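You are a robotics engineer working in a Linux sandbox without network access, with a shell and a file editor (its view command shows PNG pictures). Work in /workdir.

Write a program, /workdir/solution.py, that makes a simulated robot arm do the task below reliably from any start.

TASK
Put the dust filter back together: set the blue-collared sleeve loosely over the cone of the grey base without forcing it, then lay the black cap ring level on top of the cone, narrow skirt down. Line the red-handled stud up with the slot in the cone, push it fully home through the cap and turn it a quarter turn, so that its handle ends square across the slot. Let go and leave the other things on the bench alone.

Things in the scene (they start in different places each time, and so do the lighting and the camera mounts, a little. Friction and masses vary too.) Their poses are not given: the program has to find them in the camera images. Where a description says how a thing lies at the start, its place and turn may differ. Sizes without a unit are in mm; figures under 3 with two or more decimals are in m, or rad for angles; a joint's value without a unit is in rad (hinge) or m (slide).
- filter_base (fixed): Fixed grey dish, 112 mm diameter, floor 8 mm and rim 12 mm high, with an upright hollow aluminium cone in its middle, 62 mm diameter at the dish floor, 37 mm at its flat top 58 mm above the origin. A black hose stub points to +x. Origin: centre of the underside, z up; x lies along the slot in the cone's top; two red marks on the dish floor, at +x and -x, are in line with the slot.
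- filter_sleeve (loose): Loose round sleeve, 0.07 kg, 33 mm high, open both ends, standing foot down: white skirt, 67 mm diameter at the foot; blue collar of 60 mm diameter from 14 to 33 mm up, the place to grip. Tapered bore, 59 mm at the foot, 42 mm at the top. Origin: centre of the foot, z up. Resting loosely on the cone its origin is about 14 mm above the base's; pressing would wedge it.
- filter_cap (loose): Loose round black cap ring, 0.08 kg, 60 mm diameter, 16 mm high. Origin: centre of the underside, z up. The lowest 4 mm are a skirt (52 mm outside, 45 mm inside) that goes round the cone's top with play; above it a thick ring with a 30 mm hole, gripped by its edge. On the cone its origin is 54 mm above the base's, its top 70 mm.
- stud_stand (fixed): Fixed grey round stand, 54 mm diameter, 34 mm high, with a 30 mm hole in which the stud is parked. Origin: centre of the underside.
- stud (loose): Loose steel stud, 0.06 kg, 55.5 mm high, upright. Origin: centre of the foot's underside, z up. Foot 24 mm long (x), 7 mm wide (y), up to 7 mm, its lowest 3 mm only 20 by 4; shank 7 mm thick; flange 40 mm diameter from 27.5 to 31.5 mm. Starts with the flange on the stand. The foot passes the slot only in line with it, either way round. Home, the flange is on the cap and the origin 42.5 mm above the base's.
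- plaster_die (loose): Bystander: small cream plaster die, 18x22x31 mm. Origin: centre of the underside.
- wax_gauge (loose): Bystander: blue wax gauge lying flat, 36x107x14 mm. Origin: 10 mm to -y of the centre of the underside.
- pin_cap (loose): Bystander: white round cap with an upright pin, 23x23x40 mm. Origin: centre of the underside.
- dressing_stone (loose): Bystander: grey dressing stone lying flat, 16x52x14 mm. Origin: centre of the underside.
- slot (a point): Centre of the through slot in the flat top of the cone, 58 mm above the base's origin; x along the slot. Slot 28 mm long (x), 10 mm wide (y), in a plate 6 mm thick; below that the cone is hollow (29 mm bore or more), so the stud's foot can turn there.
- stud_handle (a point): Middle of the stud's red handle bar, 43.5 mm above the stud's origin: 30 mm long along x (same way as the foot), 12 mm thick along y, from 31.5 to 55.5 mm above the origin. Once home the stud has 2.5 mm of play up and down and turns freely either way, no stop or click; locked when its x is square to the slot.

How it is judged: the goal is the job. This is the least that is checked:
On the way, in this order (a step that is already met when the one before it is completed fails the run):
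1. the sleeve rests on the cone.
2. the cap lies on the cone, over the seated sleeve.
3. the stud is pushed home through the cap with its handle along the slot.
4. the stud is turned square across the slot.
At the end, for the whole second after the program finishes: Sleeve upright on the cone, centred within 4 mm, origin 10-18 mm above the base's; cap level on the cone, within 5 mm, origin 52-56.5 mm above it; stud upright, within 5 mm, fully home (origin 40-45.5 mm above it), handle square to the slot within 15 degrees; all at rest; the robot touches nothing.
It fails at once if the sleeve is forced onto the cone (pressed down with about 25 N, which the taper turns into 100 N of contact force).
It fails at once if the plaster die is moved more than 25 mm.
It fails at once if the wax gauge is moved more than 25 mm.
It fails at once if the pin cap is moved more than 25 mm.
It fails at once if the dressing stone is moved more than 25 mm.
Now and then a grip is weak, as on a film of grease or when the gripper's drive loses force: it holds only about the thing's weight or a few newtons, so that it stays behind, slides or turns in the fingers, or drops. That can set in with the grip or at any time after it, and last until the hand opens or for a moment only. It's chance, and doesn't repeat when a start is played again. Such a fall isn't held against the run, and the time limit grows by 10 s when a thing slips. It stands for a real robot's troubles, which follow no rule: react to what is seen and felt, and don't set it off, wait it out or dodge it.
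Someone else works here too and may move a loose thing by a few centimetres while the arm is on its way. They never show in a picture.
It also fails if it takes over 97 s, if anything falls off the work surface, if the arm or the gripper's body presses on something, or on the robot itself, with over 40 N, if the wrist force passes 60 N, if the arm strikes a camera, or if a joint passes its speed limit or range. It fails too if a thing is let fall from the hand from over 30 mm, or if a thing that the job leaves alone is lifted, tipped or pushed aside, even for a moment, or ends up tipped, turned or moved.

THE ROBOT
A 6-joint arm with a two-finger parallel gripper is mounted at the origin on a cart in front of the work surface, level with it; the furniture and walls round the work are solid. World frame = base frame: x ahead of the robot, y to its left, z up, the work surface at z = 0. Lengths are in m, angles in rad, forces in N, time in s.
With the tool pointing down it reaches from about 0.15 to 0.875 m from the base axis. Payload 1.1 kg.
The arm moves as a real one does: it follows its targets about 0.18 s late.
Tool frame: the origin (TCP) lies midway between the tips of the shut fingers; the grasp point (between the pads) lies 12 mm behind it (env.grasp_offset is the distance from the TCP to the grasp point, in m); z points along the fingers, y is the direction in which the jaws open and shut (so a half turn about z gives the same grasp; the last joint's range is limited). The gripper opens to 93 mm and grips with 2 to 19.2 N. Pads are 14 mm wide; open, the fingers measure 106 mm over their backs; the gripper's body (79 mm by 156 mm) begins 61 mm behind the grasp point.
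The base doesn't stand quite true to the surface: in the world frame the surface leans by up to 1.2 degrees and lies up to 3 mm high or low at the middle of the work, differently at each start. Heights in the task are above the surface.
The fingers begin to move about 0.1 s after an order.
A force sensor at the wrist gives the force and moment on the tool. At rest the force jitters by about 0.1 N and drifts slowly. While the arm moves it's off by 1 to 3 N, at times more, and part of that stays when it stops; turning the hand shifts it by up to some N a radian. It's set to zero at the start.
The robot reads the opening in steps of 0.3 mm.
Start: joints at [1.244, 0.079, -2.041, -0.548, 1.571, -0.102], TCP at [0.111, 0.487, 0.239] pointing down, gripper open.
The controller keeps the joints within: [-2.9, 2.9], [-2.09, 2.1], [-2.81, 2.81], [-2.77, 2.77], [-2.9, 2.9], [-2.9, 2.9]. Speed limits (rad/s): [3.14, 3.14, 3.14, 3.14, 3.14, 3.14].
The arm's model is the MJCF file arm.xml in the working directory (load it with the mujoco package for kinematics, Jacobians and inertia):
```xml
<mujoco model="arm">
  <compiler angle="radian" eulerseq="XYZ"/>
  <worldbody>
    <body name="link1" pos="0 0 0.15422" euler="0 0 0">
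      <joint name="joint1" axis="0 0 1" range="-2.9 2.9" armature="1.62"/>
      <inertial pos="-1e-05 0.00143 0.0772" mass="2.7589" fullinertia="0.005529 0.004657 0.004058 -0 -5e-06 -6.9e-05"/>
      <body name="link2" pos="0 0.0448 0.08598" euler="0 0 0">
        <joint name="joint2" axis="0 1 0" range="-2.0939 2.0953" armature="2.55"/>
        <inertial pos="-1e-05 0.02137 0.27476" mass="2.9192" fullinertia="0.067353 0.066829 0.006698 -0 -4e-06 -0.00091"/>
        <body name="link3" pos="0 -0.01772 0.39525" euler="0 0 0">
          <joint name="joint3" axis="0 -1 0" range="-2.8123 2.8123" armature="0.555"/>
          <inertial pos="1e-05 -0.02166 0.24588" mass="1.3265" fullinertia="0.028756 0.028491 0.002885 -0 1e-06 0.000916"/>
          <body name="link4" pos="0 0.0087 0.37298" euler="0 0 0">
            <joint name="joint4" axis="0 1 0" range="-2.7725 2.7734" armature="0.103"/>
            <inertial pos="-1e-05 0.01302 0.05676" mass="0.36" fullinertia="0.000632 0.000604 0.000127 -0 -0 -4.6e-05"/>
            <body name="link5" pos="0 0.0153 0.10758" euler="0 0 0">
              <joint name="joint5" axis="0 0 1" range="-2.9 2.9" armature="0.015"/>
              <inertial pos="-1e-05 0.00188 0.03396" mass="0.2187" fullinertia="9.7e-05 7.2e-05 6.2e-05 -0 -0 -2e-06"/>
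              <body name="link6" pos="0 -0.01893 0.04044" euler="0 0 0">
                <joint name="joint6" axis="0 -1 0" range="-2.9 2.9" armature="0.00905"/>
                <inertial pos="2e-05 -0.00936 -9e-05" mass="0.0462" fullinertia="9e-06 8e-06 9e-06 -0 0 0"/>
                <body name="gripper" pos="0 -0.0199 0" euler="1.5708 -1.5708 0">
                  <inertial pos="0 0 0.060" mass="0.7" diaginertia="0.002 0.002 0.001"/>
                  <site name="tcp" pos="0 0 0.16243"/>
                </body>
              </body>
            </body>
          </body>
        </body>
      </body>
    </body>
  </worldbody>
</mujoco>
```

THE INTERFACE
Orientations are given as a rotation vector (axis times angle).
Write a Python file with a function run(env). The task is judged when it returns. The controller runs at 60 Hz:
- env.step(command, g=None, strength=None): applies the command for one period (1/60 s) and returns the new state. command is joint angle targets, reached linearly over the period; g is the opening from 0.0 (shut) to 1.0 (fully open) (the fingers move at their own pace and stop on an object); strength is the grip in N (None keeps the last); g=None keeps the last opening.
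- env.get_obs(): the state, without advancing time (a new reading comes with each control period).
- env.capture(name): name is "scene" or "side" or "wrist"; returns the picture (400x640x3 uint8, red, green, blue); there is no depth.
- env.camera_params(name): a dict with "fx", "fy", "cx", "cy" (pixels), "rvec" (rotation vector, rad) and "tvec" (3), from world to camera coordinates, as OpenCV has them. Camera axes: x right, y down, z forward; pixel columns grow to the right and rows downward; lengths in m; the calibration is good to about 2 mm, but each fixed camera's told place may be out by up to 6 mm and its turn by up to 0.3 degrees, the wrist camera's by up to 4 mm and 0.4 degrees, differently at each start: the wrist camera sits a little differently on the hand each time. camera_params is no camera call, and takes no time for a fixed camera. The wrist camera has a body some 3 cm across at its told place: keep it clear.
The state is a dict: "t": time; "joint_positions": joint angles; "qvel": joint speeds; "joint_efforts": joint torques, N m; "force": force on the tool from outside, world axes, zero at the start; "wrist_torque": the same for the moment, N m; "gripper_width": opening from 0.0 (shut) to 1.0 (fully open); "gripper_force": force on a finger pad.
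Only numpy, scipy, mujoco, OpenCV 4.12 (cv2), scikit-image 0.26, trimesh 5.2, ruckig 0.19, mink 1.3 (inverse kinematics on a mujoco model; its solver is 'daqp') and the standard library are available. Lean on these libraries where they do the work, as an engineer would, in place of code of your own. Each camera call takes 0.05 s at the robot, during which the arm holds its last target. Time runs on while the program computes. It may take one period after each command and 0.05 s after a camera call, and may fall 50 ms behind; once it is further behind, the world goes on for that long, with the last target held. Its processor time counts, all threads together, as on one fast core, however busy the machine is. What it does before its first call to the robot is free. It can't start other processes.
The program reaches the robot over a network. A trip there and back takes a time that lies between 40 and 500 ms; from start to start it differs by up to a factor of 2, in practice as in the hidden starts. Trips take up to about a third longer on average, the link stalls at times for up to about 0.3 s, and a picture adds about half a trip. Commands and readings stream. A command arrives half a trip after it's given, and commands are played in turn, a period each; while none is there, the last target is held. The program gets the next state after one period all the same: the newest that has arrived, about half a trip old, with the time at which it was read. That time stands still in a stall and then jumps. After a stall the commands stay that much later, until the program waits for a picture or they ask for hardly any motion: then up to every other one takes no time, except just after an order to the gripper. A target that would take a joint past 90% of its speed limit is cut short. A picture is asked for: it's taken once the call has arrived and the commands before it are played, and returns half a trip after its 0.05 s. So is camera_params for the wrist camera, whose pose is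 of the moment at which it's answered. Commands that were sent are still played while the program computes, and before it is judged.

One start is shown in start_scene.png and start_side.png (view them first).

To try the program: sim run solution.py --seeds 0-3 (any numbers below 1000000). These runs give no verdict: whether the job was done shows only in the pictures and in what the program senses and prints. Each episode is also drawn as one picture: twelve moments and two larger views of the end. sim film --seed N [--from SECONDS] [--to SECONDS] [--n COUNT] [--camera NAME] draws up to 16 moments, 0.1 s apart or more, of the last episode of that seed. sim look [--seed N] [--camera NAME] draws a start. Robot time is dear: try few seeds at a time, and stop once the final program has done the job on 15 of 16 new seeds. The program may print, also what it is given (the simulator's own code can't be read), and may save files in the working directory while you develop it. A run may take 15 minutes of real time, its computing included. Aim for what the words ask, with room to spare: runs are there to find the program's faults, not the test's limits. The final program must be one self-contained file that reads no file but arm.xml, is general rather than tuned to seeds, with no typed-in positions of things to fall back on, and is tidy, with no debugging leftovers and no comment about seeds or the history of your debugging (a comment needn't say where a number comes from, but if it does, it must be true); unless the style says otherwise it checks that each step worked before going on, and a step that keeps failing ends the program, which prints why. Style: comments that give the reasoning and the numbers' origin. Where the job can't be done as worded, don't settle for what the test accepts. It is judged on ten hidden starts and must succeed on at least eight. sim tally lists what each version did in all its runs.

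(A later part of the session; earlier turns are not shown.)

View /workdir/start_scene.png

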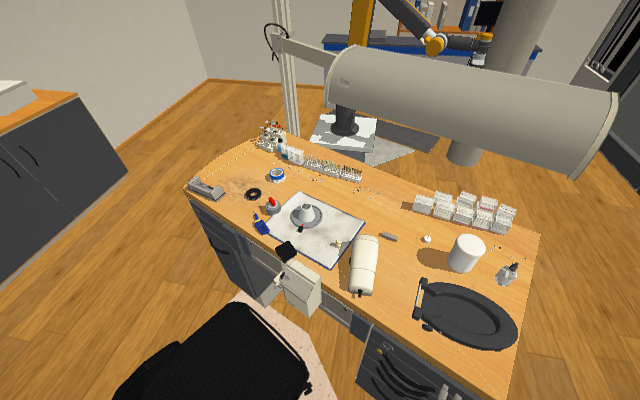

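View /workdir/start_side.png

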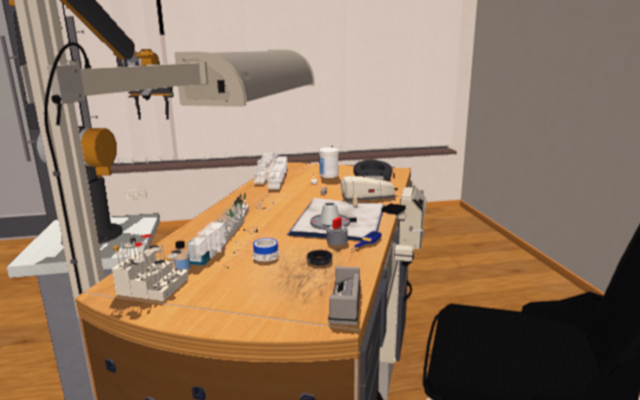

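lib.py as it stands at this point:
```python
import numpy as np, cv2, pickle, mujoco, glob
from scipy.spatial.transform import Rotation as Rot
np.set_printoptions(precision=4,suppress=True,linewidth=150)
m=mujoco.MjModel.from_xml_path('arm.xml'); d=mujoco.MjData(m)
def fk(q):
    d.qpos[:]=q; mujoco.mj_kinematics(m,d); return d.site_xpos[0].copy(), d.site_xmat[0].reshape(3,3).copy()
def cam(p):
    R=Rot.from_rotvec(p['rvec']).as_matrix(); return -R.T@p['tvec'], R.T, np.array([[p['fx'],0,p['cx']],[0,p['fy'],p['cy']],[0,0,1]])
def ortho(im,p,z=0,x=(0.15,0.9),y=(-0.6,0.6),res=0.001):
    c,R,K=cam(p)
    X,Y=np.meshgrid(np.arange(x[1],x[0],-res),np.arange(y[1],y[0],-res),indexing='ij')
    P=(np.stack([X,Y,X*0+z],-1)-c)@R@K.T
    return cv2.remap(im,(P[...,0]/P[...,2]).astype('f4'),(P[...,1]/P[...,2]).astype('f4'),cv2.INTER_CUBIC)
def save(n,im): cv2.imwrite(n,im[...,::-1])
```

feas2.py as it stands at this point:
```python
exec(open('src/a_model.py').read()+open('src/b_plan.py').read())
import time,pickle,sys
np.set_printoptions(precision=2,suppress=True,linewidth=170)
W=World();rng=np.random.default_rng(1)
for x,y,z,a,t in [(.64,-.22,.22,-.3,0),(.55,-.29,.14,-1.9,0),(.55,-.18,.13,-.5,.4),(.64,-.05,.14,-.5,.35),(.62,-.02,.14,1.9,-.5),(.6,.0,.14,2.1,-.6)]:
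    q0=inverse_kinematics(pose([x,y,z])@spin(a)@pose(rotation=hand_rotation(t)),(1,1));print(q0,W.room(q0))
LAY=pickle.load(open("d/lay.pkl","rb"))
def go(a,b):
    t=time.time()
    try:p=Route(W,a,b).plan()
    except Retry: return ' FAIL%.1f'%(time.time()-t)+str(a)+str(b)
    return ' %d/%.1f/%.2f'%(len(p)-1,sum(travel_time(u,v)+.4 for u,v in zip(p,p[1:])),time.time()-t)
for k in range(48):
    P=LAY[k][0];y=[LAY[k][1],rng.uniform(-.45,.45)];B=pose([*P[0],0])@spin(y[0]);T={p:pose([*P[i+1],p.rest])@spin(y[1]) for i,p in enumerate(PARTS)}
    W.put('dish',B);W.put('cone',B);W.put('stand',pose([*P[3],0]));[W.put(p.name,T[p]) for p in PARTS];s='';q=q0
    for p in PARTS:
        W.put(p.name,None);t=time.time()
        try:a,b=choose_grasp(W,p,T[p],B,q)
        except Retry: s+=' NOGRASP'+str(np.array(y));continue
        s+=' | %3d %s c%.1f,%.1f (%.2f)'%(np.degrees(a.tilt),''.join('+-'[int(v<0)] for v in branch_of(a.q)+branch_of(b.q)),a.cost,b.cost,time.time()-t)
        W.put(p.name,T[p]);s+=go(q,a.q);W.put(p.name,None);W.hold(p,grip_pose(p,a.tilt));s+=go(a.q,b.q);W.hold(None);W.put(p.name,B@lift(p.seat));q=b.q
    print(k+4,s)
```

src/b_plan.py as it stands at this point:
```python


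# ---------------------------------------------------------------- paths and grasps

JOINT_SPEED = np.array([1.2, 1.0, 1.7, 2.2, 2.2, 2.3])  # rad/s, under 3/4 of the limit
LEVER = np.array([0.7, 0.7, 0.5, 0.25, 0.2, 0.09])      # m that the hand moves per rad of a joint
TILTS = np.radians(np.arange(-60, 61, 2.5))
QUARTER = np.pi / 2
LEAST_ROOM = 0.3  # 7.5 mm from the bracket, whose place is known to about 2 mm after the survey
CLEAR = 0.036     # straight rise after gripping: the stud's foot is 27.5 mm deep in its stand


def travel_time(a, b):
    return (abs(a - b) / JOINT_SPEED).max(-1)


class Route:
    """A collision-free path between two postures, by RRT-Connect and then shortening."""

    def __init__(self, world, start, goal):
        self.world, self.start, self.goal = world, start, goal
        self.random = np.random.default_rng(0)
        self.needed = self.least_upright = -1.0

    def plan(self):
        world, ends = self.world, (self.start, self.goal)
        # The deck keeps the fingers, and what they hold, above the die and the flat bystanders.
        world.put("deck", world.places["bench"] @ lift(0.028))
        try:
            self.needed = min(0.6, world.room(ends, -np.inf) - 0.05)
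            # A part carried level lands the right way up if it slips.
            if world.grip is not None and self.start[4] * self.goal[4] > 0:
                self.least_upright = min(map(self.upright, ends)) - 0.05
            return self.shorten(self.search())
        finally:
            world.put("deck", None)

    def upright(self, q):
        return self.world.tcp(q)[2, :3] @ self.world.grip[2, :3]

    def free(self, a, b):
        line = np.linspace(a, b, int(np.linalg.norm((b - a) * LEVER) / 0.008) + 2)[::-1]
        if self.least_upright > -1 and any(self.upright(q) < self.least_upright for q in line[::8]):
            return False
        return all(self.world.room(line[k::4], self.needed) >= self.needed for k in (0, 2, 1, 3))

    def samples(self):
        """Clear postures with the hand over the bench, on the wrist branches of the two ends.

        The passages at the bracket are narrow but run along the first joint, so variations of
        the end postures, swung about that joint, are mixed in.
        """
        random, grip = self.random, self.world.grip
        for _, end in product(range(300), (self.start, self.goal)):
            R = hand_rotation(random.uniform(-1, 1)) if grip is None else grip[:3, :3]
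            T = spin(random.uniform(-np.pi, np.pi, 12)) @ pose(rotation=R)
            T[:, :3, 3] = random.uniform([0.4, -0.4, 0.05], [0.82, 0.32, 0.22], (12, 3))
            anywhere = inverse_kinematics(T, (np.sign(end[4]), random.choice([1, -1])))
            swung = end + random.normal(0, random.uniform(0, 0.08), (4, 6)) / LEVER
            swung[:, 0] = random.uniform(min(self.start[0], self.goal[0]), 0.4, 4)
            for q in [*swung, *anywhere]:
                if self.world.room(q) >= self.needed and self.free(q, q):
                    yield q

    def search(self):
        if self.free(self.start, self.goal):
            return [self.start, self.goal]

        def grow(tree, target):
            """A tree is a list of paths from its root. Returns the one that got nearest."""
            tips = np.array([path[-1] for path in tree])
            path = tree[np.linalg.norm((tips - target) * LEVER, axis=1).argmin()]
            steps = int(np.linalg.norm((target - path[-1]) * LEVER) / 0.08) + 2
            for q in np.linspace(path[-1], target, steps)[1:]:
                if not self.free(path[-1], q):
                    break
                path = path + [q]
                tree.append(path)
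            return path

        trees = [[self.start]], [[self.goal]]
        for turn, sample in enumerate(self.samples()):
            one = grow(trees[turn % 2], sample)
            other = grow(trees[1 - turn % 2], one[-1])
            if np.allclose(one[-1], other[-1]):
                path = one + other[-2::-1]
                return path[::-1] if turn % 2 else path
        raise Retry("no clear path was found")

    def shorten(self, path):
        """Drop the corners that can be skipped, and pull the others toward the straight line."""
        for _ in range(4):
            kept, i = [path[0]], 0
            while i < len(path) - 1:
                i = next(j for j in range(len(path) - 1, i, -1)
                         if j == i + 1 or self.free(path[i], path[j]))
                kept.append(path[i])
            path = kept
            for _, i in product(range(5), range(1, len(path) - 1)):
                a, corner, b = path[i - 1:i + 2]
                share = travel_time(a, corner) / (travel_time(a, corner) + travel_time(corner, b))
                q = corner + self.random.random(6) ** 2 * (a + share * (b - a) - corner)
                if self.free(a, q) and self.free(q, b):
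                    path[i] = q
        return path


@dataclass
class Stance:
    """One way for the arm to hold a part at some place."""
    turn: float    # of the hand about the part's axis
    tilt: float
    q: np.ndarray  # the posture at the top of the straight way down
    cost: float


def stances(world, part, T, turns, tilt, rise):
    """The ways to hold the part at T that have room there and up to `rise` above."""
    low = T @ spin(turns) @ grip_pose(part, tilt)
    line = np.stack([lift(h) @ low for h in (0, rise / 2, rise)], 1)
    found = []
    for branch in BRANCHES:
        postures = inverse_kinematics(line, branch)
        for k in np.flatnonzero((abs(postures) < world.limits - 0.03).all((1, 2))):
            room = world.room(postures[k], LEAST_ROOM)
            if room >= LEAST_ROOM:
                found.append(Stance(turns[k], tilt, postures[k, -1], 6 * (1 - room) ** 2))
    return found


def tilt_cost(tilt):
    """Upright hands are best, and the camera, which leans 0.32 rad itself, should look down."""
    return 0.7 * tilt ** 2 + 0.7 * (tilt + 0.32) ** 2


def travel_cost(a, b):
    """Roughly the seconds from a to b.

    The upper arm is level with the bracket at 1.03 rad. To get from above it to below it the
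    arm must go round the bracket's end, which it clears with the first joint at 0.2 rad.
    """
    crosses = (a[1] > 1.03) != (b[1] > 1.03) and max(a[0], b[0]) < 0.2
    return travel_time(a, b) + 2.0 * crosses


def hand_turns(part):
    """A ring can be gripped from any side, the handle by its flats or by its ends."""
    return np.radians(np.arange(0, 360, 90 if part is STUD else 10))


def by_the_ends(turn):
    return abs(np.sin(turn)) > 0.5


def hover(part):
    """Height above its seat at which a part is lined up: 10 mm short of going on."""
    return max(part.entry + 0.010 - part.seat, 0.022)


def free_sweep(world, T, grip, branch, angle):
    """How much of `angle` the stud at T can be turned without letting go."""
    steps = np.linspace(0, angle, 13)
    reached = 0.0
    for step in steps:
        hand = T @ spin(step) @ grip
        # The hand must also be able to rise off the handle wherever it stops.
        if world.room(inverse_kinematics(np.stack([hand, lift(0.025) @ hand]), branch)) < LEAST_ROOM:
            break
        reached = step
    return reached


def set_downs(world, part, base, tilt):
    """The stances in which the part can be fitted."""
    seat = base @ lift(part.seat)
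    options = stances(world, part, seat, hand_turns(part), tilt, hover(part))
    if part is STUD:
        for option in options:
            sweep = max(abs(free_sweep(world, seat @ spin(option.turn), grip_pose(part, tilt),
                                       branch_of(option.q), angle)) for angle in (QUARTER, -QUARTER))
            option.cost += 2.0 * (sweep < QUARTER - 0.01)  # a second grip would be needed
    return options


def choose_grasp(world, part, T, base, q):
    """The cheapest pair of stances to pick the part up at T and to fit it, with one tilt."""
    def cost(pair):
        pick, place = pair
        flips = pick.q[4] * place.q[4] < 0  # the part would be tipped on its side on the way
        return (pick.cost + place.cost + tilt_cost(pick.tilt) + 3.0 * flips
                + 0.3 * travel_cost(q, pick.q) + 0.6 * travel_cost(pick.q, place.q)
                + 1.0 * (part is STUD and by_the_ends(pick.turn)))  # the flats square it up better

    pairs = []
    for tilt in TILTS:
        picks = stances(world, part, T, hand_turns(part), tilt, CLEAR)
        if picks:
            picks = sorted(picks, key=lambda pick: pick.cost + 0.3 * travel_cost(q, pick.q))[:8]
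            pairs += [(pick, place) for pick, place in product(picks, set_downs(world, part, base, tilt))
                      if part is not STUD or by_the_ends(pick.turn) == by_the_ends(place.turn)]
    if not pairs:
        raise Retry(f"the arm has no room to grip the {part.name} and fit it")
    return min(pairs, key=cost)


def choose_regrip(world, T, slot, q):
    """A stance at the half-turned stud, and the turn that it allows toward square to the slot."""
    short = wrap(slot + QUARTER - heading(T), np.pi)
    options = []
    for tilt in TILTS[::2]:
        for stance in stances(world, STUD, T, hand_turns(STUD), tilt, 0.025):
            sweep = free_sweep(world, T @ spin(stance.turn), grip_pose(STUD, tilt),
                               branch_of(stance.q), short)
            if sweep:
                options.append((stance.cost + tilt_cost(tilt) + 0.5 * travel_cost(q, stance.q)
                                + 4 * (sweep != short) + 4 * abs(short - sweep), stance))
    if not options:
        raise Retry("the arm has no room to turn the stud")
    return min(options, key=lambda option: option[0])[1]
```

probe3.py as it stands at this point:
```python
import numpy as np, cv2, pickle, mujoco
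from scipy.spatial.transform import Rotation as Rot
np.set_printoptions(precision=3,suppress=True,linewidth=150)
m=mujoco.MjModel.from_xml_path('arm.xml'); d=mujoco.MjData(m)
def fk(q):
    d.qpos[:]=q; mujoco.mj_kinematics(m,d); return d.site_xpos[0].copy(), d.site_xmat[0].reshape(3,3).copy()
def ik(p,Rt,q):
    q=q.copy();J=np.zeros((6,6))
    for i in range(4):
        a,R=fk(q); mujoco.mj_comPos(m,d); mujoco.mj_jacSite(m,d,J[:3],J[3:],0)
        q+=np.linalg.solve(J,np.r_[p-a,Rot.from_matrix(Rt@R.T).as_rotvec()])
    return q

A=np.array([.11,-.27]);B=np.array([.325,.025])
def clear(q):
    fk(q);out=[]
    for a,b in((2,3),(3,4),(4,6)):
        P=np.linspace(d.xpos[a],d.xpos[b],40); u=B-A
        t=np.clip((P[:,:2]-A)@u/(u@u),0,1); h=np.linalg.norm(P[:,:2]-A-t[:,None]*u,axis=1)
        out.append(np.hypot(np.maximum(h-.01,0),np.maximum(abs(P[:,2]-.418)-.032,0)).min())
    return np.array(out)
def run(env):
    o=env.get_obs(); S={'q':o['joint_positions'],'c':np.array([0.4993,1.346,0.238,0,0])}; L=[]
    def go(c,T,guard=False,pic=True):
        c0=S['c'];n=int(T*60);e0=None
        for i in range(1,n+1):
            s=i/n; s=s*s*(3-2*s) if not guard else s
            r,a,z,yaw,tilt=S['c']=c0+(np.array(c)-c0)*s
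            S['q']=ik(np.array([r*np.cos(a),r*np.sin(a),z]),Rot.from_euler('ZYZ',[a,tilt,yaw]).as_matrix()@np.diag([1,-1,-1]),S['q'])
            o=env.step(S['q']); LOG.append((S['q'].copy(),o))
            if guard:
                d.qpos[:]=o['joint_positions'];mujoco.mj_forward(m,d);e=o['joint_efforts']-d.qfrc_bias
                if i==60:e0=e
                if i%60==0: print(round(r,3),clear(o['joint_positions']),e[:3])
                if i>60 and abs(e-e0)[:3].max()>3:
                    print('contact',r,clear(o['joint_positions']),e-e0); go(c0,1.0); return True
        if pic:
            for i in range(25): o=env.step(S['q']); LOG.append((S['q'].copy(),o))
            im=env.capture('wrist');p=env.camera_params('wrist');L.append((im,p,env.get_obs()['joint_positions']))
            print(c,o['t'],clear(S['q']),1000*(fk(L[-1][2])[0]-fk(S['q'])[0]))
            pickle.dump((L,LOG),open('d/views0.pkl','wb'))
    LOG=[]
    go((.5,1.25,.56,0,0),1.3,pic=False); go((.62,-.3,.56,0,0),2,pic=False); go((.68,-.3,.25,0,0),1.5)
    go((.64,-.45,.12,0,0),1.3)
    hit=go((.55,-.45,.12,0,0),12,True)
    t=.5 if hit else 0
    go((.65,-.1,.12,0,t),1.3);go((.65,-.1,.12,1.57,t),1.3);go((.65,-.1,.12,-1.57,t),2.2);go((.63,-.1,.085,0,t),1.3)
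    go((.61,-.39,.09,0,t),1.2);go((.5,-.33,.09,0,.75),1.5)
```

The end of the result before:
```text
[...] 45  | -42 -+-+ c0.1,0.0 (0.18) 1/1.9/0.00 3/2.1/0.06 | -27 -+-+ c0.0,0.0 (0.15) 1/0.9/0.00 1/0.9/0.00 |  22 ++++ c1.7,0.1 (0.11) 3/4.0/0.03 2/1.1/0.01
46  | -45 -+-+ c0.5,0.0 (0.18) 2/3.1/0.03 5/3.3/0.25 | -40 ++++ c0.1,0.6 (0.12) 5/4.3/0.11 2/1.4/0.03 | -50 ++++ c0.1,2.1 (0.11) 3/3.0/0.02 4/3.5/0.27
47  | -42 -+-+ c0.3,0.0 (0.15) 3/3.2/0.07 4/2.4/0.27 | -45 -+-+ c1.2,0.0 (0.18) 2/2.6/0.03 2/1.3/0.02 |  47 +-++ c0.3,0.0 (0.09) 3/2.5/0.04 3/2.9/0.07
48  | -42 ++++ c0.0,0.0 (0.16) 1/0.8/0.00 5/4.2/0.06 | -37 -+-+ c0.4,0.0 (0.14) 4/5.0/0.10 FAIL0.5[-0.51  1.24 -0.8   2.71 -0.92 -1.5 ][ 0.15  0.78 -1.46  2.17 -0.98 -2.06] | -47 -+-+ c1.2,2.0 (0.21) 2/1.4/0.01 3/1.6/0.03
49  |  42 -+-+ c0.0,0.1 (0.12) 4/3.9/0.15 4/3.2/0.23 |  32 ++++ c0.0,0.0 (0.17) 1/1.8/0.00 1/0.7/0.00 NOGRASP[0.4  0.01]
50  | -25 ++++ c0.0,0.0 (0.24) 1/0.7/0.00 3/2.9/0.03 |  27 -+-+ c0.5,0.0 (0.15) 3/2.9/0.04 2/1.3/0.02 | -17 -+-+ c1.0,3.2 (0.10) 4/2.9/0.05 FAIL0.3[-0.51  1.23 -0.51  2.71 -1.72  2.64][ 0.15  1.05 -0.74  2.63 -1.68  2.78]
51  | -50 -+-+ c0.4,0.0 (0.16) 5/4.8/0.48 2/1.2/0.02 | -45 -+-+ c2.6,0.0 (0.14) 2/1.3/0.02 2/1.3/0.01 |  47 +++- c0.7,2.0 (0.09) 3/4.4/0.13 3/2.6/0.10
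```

```bash
cd /workdir; python - <<'E'
s=open('src/b_plan.py').read()
a=s.index('        random, grip =');b=s.index('            for q in [*swung')
s=s[:a]+'''        random, grip, n = self.random, self.world.grip, 12
        for _, end in product(range(120), (self.start, self.goal)):
            R = hand_rotation(random.uniform(-1, 1)) if grip is None else grip[:3, :3]
            T = spin(random.uniform(-np.pi, np.pi, n)) @ pose(rotation=R)
            T[:, :3, 3] = random.uniform([0.4, -0.4, 0.05], [0.82, 0.32, 0.22], (n, 3))
            anywhere = inverse_kinematics(T, (np.sign(end[4]), random.choice([1, -1])))

            hand, spread = self.world.tcp(end), random.random()
            T = spin(spread * random.normal(0, 1, n)) @ hand
            T[:, :3, 3] = hand[:3, 3] + spread * random.normal([0.05, 0, 0.04], [0.1, 0.1, 0.04], (n, 3))
            swung = inverse_kinematics(T, branch_of(end))
            swung[::2, 0] = random.uniform(min(self.start[0], self.goal[0]), 0.4, n // 2)
'''+s[b:]
s=s.replace('''            return self.shorten(self.search())
''','''            path = self.search()
            if path is None:  # settle for a tighter path that may tip the part
                self.needed, self.least_upright = min(self.needed, 0.4), -1.0
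                path = self.search() or self.search()
            if path is None:
                raise Retry("no clear path was found")
            return self.shorten(path)
''').replace('''        raise Retry("no clear path was found")

    def shorten''','''        return None

    def shorten''').replace('np.arange(-60, 61, 2.5)','np.arange(-70, 61, 2.5)').replace('LEAST_ROOM = 0.3  # 7.5 mm','LEAST_ROOM = 0.2  # 5 mm').replace('6 * (1 - room) ** 2','4 * (1 - room) ** 2 + 30 * max(0.4 - room, 0)')
open('src/b_plan.py','w').write(s)
s=open('feas2.py').read()
s=s.replace("    try:p=Route(W,a,b).plan()","    r=Route(W,a,b)\n    try:p=r.plan()").replace("time.time()-t)\nfor","time.time()-t)+'*'*int(r.needed==.4)\nfor")
open('feas2.py','w').write(s)
E
python feas2.py | grep -E "FAIL|NOG|\*"
cat > feas3.py <<'E'
exec(open('src/a_model.py').read()+open('src/b_plan.py').read())
import time,pickle,sys
np.set_printoptions(precision=2,suppress=True,linewidth=170)
W=World();LAY=pickle.load(open("d/lay.pkl","rb"));q=np.array([-.2,.6,-1.5,-.2,1.6,0])
for k in range(48):
    P=LAY[k][0];B=pose([*P[0],0])@spin(LAY[k][1])
    W.put('dish',B);W.put('cone',B);W.put('stand',pose([*P[3],0]));[W.put(p.name,B@lift(p.seat)) for p in PARTS[:2]];s=''
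    for y in np.linspace(-.6,.6,7):
        T=pose([*P[3],STUD.rest])@spin(y)
        try:a,b=choose_grasp(W,STUD,T,B,q);s+=' %3d:%4.1f'%(np.degrees(a.tilt),a.cost+b.cost)
        except Retry:s+=' ---X----'
    if 'X' in s: print(k+4,P[0],P[3],s)
E
python feas3.py
```

```text
5  | -37 ++++ c0.0,0.4 (0.16) 1/0.7/0.00 2/1.1/0.01 | -40 -+-+ c0.0,0.0 (0.15) 5/5.4/0.17 4/3.5/0.42* |  29 -+++ c0.0,2.1 (0.07) 2/1.5/0.03 4/3.8/0.11
20  |  29 ++++ c0.1,0.2 (0.18) 1/1.1/0.00 2/1.3/0.01 | -45 -+-+ c0.4,0.0 (0.19) 6/5.2/0.50 6/7.5/0.62* |  47 +-++ c0.1,1.4 (0.06) 3/2.8/0.15 3/3.1/0.08
22  | -35 -+-+ c0.1,0.1 (0.17) 2/3.0/0.03 4/2.7/0.52* | -50 -+-+ c1.1,0.0 (0.18) 1/0.9/0.00 2/1.2/0.03 |  12 ++++ c8.5,0.1 (0.06) 4/3.8/0.41 2/2.0/0.01
28  | -25 -+-+ c0.0,0.0 (0.17) 4/3.6/0.05 4/2.5/1.03* | -40 -+-+ c0.4,0.0 (0.18) 2/1.4/0.01 2/1.0/0.01 |  27 -+-+ c0.3,0.0 (0.22) 2/1.5/0.02 4/2.4/0.13
29  | -42 -+-+ c0.2,0.2 (0.19) 3/3.9/1.03* 5/3.7/0.76* | -42 ++++ c0.2,0.1 (0.16) 2/5.1/0.02 3/2.2/0.13 |  47 +-++ c1.0,2.1 (0.09) 2/3.3/0.02 2/2.2/0.02
36  | -37 -+-+ c0.0,0.0 (0.16) 4/4.2/0.09 5/6.1/0.48* |  25 -+-+ c0.2,0.0 (0.17) 2/2.1/0.01 2/1.0/0.01 |  20 ++-+ c0.2,2.3 (0.07) 2/2.2/0.02 2/2.2/0.02
39  | -27 ++++ c0.4,0.3 (0.21) 1/2.5/0.00 4/2.2/0.03 | -25 -+-+ c0.0,0.0 (0.18) 2/3.0/0.15 3/1.8/0.48* | -47 +-++ c0.4,0.3 (0.18) 2/2.7/0.02 3/3.2/0.06
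48  | -42 ++++ c0.0,0.0 (0.18) 1/0.8/0.00 5/4.3/0.12 | -45 -+-+ c0.7,0.0 (0.19) 5/4.9/0.28 3/3.8/0.59* | -45 -+-+ c0.9,2.0 (0.27) 2/1.2/0.02 3/1.6/0.02
49  | -50 -+-+ c0.1,0.2 (0.16) 4/4.4/0.15 5/3.6/0.51* |  29 ++++ c0.0,0.0 (0.15) 2/2.3/0.02 1/0.7/0.00 |  42 +-++ c8.5,0.8 (0.05) 3/2.8/0.06 2/2.6/0.12
50  | -25 ++++ c0.0,0.0 (0.21) 1/0.7/0.00 3/3.0/0.09 |  27 -+-+ c0.3,0.0 (0.13) 3/3.0/0.03 2/1.3/0.02 | -17 -+-+ c0.7,2.8 (0.21) 2/2.1/0.03 5/2.7/0.67*
22 [ 0.68 -0.05] [ 0.6  -0.26]   52:16.5  12: 8.6  17: 5.9 ---X---- -29: 3.9  22: 1.2  40: 2.1
```

```bash
cd /workdir; cat > src/c_vision.py <<'E'


# ---------------------------------------------------------------- pictures and calibration

@dataclass
class View:
    """A wrist picture and where it was taken."""
    image: np.ndarray
    K: np.ndarray
    hand: np.ndarray   # TCP pose
    mount: np.ndarray  # camera in the tool frame
    jaws: float        # opening, m

    def __post_init__(self):
        self.masks = {}

    @property
    def camera(self):
        return self.hand @ self.mount

    def project(self, points):
        camera = self.camera
        p = (points - camera[:3, 3]) @ camera[:3, :3] @ self.K.T
        return p[..., :2] / np.maximum(p[..., 2:], 1e-3)

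    def backproject(self, pixels, plane):
        """Where the pixels' rays meet the xy plane of a pose."""
        camera = self.camera
        rays = np.insert(pixels, 2, 1, axis=-1) @ (camera[:3, :3] @ np.linalg.inv(self.K)).T
        reach = (plane[:3, 3] - camera[:3, 3]) @ plane[:3, 2] / (rays @ plane[:3, 2])
        return camera[:3, 3] + rays * np.asarray(reach)[..., None]

    def unhidden(self):
        """1 where neither the gripper nor the picture's border is in the way."""
        if "unhidden" not in self.masks:
            mask = np.zeros(self.image.shape[:2], np.float32)
            mask[3:-12, 3:-3] = 1
            # Generous slices of a finger and its carriage: z, half width, thickness.
            finger = [(0.002, 0.008, 0.007), (-0.04, 0.012, 0.014), (-0.07, 0.014, 0.018)]
            carriage = [(-0.066, 0.016, 0.04), (-0.09, 0.016, 0.04)]
            for side, slices in product((1, -1), (finger, carriage)):
                corners = np.array([[x, side * (self.jaws / 2 + y), z] for z, half, thick in slices
                                    for x in (-half, half) for y in (-0.0015, thick)])
                outline = cv2.convexHull(self.project(apply(self.hand, corners)).astype(np.int32))
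                cv2.fillConvexPoly(mask, outline, 0)
            self.masks["unhidden"] = mask
        return self.masks["unhidden"]

    def colour(self, part):
        """0 to 1 per pixel: how much it has the part's colour. Ratios make shadows drop out."""
        if part not in self.masks:
            r, g, b = cv2.split(cv2.GaussianBlur(self.image.astype(np.float32), (0, 0), 0.6))
            if part is SLEEVE:
                mask = ((b - r) / (b + r + 20) - 0.08) / 0.22
            elif part is STUD:
                mask = ((r - g - abs(g - b)) / (r + g + 20) - 0.12) / 0.25
            else:
                # Shaded wood is nearly as dark as the cap, but it stays orange.
                shade = r + 1.5 * abs(r - b)
                mask = (0.30 - shade / np.percentile(shade[::8, ::8], 80)) / 0.16
            self.masks[part] = np.clip(mask, 0, 1).astype(np.float32)
        return self.masks[part]

    def blobs(self, part):
        """The patches of the part's colour, each as an array of pixels."""
        mask = (self.colour(part) * self.unhidden() > 0.5).astype(np.uint8)
        _, labels, stats, _ = cv2.connectedComponentsWithStats(mask)
        return [np.argwhere(labels[y:y + h, x:x + w].T == k) + np.array([x, y], float)
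                for k, (x, y, w, h, area) in enumerate(stats) if k and area >= 10]


def sample(image, pixels):
    pixels = pixels.astype(np.float32)
    return cv2.remap(image, pixels[..., 0], pixels[..., 1], cv2.INTER_LINEAR)


def match_bench_texture(views):
    """Spots of the bench seen twice, as rows of (view, view, pixel, pixel, is bare wood).

    Each picture is first redrawn as seen from straight above at 1 mm per pixel. The same spot
    then looks alike in all, and lies within 14 mm however the camera and the bench are off.
    """
    to_bench = np.array([[0, -0.001, 0.8], [-0.001, 0, 0.25], [0, 0, 1]])
    patch, reach = 11, 14
    flats = []
    for view in views:
        camera = view.camera
        H = view.K @ camera[:3, :3].T @ np.c_[np.eye(3)[:, :2], -camera[:3, 3]] @ to_bench
        layers = np.dstack([view.image.astype(np.float32) + 10, view.unhidden()])
        r, g, b, usable = cv2.split(cv2.warpPerspective(
            layers, H, (720, 480), flags=cv2.WARP_INVERSE_MAP | cv2.INTER_LINEAR))
        log = np.log(r + g + b + 1)
        detail = cv2.GaussianBlur(log, (0, 0), 1) - cv2.GaussianBlur(log, (0, 0), 3)
        kernel = np.ones((2 * patch + 1,) * 2)
        usable = cv2.erode(np.uint8((usable > 0.5) & (abs(detail) < 0.2)), kernel)  # no hard edges
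        wood = cv2.erode(np.uint8((r > 1.25 * b) & (r < 2 * g)), kernel)
        flats.append((H, np.tanh(detail / 0.05), usable, wood))

    def vertex(three):
        return 0.5 * (three[0] - three[2]) / (three[0] - 2 * three[1] + three[2] - 1e-9)

    def window(image, x, y, half):
        return image[y - half:y + half + 1, x - half:x + half + 1]

    matches = []
    for i, (H, detail, usable, wood) in enumerate(flats):
        # The wood is faint beside the mat's specks, so it gets its own share of the spots.
        groups = [cv2.goodFeaturesToTrack(detail, count, 0.003, 18, mask=usable & mask, blockSize=11)
                  for count, mask in ((110, wood), (40, 1 - wood))]
        for x, y in (spot for group in groups if group is not None for spot in group[:, 0].astype(int)):
            for j, (H2, detail2, usable2, _) in enumerate(flats):
                area = window(detail2, x, y, patch + reach)
                if j == i or not usable2[y, x] or min(area.shape) <= 2 * (patch + reach):
                    continue
                score = cv2.matchTemplate(area, window(detail, x, y, patch), cv2.TM_CCOEFF_NORMED)
                _, best, _, (u, v) = cv2.minMaxLoc(score)
                if best > 0.7 and 0 < u < 2 * reach and 0 < v < 2 * reach:
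                    a = H @ [x, y, 1]
                    b = H2 @ [x + u - reach + vertex(score[v, u - 1:u + 2]),
                              y + v - reach + vertex(score[v - 1:v + 2, u]), 1]
                    matches.append([i, j, *a[:2] / a[2], *b[:2] / b[2], wood[y, x]])
    return np.array(matches).reshape(-1, 7)


def calibrate(views):
    """The camera's true mount and the bench's pose, from how the pictures overlap.

    The two rays to a spot must meet, and for bare wood they must meet in the bench's plane.
    The mat is raised and rumpled, so it tells nothing about that plane.
    """
    matches = match_bench_texture(views)
    wood = matches[:, 6] > 0
    if wood.sum() < 60:
        raise Failed("too little of the bench was recognised to calibrate the camera")
    hands = np.array([view.hand for view in views])[matches[:, :2].astype(int)]
    sights = np.insert(matches[:, 2:6].reshape(-1, 2, 2), 2, 1, axis=2) @ np.linalg.inv(views[0].K).T
    spread = np.array([0.004] * 3 + [0.007] * 3 + [0.003, 0.02, 0.02])  # the stated tolerances

    def unpack(x):
        lean = pose(WORK_MIDDLE + x[6] * UP, rotvec([x[7], x[8], 0])) @ pose(-WORK_MIDDLE)
        return views[0].mount @ pose(x[:3], rotvec(x[3:6])), lean

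    def misses(x):
        mount, bench = unpack(x)
        cameras = hands @ mount
        origin, ray = cameras[..., :3, 3], (cameras[..., :3, :3] @ sights[..., None])[..., 0]
        hit = origin + ray * ((bench[:3, 3] - origin) @ bench[:3, 2] / (ray @ bench[:3, 2]))[..., None]
        gap = hit[:, 0] - hit[:, 1]
        across = np.cross(ray[:, 0], ray[:, 1])
        skew = (gap * across).sum(1) / np.linalg.norm(across, axis=1)
        return np.r_[1000 * gap[wood, :2].ravel(), 1000 * skew[~wood], 0.3 * x / spread]

    rough = least_squares(misses, np.zeros(9), loss="soft_l1", x_scale=spread, ftol=1e-3)
    fine = least_squares(misses, rough.x, loss="cauchy", f_scale=0.3, x_scale=spread, ftol=1e-5)
    if np.median(abs(fine.fun)) > 1.0:
        raise Failed("the camera calibration did not converge")
    return unpack(fine.x)


# ---------------------------------------------------------------- finding the parts

def in_work_area(point):
    return 0.3 < point[0] < 0.8 and -0.5 < point[1] < 0.3


def find_base(views, bench):
    """The base's pose (x along the slot, either way) from its red marks, or None.

    In the pictures the marks measure about 5 x 11 mm and lie 88 mm apart.
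    """
    floor = bench @ lift(0.0083)
    marks = []
    for view in views:
        for blob in view.blobs(STUD):
            centre, right, down = view.backproject(blob.mean(0) + [[0, 0], [1, 0], [0, 1]], floor)
            area = len(blob) * np.linalg.norm(np.cross(right - centre, down - centre))
            if 30e-6 < area < 110e-6 and in_work_area(centre):
                marks.append(centre)
    marks = np.array(marks)
    groups = [marks[np.linalg.norm(marks - mark, axis=1) < 0.002] for mark in marks]
    spots = [(len(group), np.median(group, axis=0)) for group in groups if len(group) >= 2]
    pairs = [(m * n, a, b) for (m, a), (n, b) in combinations(spots, 2)
             if abs(np.linalg.norm(a - b) - 0.088) < 0.002]
    if not pairs:
        return None
    a, b = apply(np.linalg.inv(floor), np.array(max(pairs, key=lambda pair: pair[0])[1:]))
    return bench @ pose((a + b) / 2) @ spin(wrap(np.arctan2(*(a - b)[1::-1]), np.pi))


def find_gauge(views, bench):
    """The wax gauge is the only blue patch that is long and slim, yet not a thin line."""
    best, longest = None, 0.07
    for view in views:
        for blob in view.blobs(SLEEVE):
            points = apply(np.linalg.inv(bench), view.backproject(blob, bench @ lift(0.01)))
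            centre, size, angle = cv2.minAreaRect(np.float32(points[:, :2] * 1000))
            width, length = np.sort(size) / 1000
            if 0.024 < width < 0.048 and longest < length < 0.125:
                turn = np.radians(angle + 90 * (size[1] > size[0]))
                best, longest = bench @ pose([*np.divide(centre, 1000), 0]) @ spin(turn), length
    return best


def drum(radius, bottom, top):
    angles = np.linspace(0, 2 * np.pi, 48, endpoint=False)
    return np.array([[radius * np.cos(a), radius * np.sin(a), z] for z in (bottom, top) for a in angles])


# The corners of what is coloured on each part: the collar, the thick ring, the handle.
SHAPES = {SLEEVE: drum(0.030, 0.014, 0.033), CAP: drum(0.030, 0.004, 0.016),
          STUD: np.array(list(product((-0.015, 0.015), (-0.006, 0.006), (0.0315, 0.0555))))}
OUTLINE_POINTS = 60


def trace_outline(view, part, T, reach):
    """Look for the part's edge within `reach` pixels of where pose T would put it.

    Returns the outline's points (part's frame) where an edge was found, the outline's normals,
    the edge's pixels, and how many points were in view.
    """
    pixels = view.project(apply(T, SHAPES[part]))
    hull = cv2.convexHull(pixels.astype(np.float32), returnPoints=False)[:, 0]
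    hull = np.r_[hull, hull[0]]
    sides = np.diff(pixels[hull], axis=0)
    lengths = np.linalg.norm(sides, axis=1)
    at = np.interp((np.arange(OUTLINE_POINTS) + 0.5) / OUTLINE_POINTS * lengths.sum(),
                   np.r_[0, lengths.cumsum()], np.arange(len(hull)))
    side, share = at.astype(int), (at % 1)[:, None]
    points = (1 - share) * SHAPES[part][hull[side]] + share * SHAPES[part][hull[side + 1]]
    normals = sides[side, ::-1] * [1, -1] / lengths[side, None]
    expected = view.project(apply(T, points))

    offsets = np.arange(-reach - 1.5, reach + 1.6, 0.25)
    probes = expected[:, None] + offsets[:, None] * normals[:, None]
    colour, unhidden = sample(view.colour(part), probes), sample(view.unhidden(), probes) > 0.99
    drop = (colour[:, :-12] - colour[:, 12:]) * unhidden[:, :-12] * unhidden[:, 12:]  # over 3 pixels
    offsets = offsets[6:-6]
    nearest = offsets[(drop * (1 - 0.3 * abs(offsets) / reach)).argmax(1)]
    weight = np.maximum(drop, 1e-3) ** 2 * (abs(offsets - nearest[:, None]) <= 2)
    edges = expected + normals * (weight @ offsets / weight.sum(1))[:, None]
    in_view = unhidden[:, unhidden.shape[1] // 2]
    found = in_view & (drop.max(1) > 0.35)
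    return points[found], normals[found], edges[found], in_view.sum()


def fit_pose(views, part, T, freedom, reaches=(12, 8, 4, 3)):
    """Move pose T until the part's outline lies on the edges in the pictures.

    freedom is how far it may plausibly shift along (m) and turn about (rad) its own x, y, z.
    Returns the pose and the share of the visible outline that the pictures bear out.
    """
    freedom = np.array(freedom)
    free = np.flatnonzero(freedom)
    middle = SHAPES[part].mean(0)

    def moved(x):
        change = np.zeros(6)
        change[free] = x * freedom[free]
        return T @ pose(middle + change[:3], rotvec(change[3:])) @ pose(-middle)

    def misses(x):
        now = moved(x)
        return np.concatenate([((view.project(apply(now, points)) - edges) * normals).sum(1)
                               for view, (points, normals, edges, _) in zip(views, traces)] + [x])

    x = np.zeros(len(free))
    for reach in reaches:
        traces = [trace_outline(view, part, moved(x), reach) for view in views]
        x = least_squares(misses, x, loss="cauchy", f_scale=reach / 3, ftol=1e-3, max_nfev=8).x
    in_view = sum(trace[3] for trace in traces)
    return moved(x), (abs(misses(x)[:-len(x)]) < 1.6).sum() / max(in_view, 0.4 * OUTLINE_POINTS)


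def on_the_level(part, lowered=0.0003):
    """Freedom for a part that stands upright at a known height."""
    return [0.02, 0.02, lowered, 0, 0, 1.0 * (part is STUD)]


def find_standing(views, part, bench):
    """Search the pictures for the part as it stands at the start. Returns pose and support."""
    level = bench @ lift(part.rest)
    middle = SHAPES[part].mean(0)
    tried, best = [], (None, 0.0)
    for view in views:
        for blob in view.blobs(part):
            outline = cv2.convexHull(blob.astype(np.float32))
            centre = view.backproject((blob.min(0) + blob.max(0)) / 2, level @ pose(middle))
            T = pose(centre, level[:3, :3]) @ pose(-middle)
            if not in_work_area(centre) or any(np.linalg.norm(centre - c) < 0.005 for c in tried):
                continue
            expected = cv2.convexHull(view.project(apply(T, SHAPES[part])).astype(np.float32))
            if 0.5 < cv2.contourArea(outline) / cv2.contourArea(expected) < 1.7:
                tried.append(centre)
                for turn in (0, 1, 2) if part is STUD else (0,):
                    fit = fit_pose(views, part, T @ spin(turn), on_the_level(part))
                    best = max(best, fit, key=lambda fit: fit[1])
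    return best
E
cat > dbg.py <<'E'
def overlay(v,part,T,size=110,scale=3):
    px=v.project(apply(T,SHAPES[part]));c=px.mean(0)
    M=np.array([[scale,0,-scale*(c[0]-size/2)],[0,scale,-scale*(c[1]-size/2)]])
    im=cv2.warpAffine(v.image,M,(int(size*scale),)*2);m=cv2.warpAffine(np.dstack([v.colour(part)*255]*2+[255-v.unhidden()*255]).astype('u1'),M,(int(size*scale),)*2)
    h=cv2.convexHull(((px@M[:,:2].T+M[:,2])*16).astype('i4'))
    for i in(im,m):cv2.polylines(i,[h],True,(0,255,0),1,cv2.LINE_AA,4)
    return im,m
E
cat > tv.py <<'E'
for f in('src/a_model.py','src/b_plan.py','src/c_vision.py','dbg.py'):exec(open(f).read())
import lib,pickle,time
W=World();L,_=pickle.load(open('d/views0.pkl','rb'));c,R,K=lib.cam(L[0][1]);mount=np.linalg.inv(W.tcp(L[0][2]))@pose(c,R)
for sel in([0,2,4,5,8],[1,3,5,7,8],[0,1,3,4,7,8]):
    V=[View(L[i][0],K,W.tcp(L[i][2]),mount,.093) for i in sel];t=time.time()
    m,bench=calibrate(V);print(time.time()-t,1000*(m-mount)[:3,3],bench[:3,2],apply(bench,WORK_MIDDLE))
    V=[View(v.image,K,v.hand,m,.093) for v in V];B=find_base(V,bench);print(B[:3,3],heading(B),find_gauge(V,bench)[:3,3]);o=[]
    for p in PARTS:
        t=time.time();T,s=find_standing(V,p,bench);print(p.name,T[:3,3],heading(T),s,time.time()-t);o.append(np.hstack([np.vstack(overlay(v,p,T,110,2.4)) for v in V]))
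lib.save('a.png',np.vstack(o))
E
python tv.py
```

View /workdir/a.png

```text
0.23108482360839844 [ 2.506  -3.0523  0.8433] [ 0.0021 -0.0138  0.9999] [ 0.55   -0.1     0.0018]
[ 0.6586 -0.0651  0.002 ] -0.5805515259949516 [ 0.2375 -0.2682  0.0001]
sleeve [ 0.4893 -0.1593 -0.0004] 1.4252280275152992e-05 0.8529411764705882 0.04663443565368652
cap [ 0.4553 -0.0053  0.0011] 1.4252280275152992e-05 0.7943548387096774 0.21142315864562988
stud [ 0.5779 -0.2405  0.0046] -0.05447964151179567 0.783625730994152 0.06781697273254395
0.18407630920410156 [ 2.9143 -3.2611  1.0768] [ 0.0045 -0.0119  0.9999] [ 0.55   -0.1     0.0011]
[ 0.6587 -0.0648  0.001 ] -0.5804112567300294 [ 0.2376 -0.2683  0.0005]
sleeve [ 0.4886 -0.1591 -0.0012] 2.6800759891080064e-05 0.8958333333333334 0.028139591217041016
cap [ 0.4539 -0.0035  0.0002] 2.6800759891080064e-05 0.765 0.17652583122253418
stud [ 0.5777 -0.2409  0.0041] -0.09099894965688322 0.6192893401015228 0.07089948654174805
0.2815053462982178 [ 2.8854 -3.2901  0.8084] [ 0.0035 -0.0118  0.9999] [ 0.55   -0.1     0.0011]
[ 0.6587 -0.0649  0.0011] -0.5818473914276512 [ 0.2377 -0.2685  0.0002]
sleeve [ 0.4876 -0.1581 -0.0023] 2.069318293991265e-05 0.9715447154471545 0.0639350414276123
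cap [ 0.4551 -0.0047  0.0007] 2.069318293991265e-05 0.7923076923076923 0.3350198268890381
stud [ 0.578  -0.241   0.0045] 3.0540803444426143 0.6952054794520548 0.09960508346557617
```

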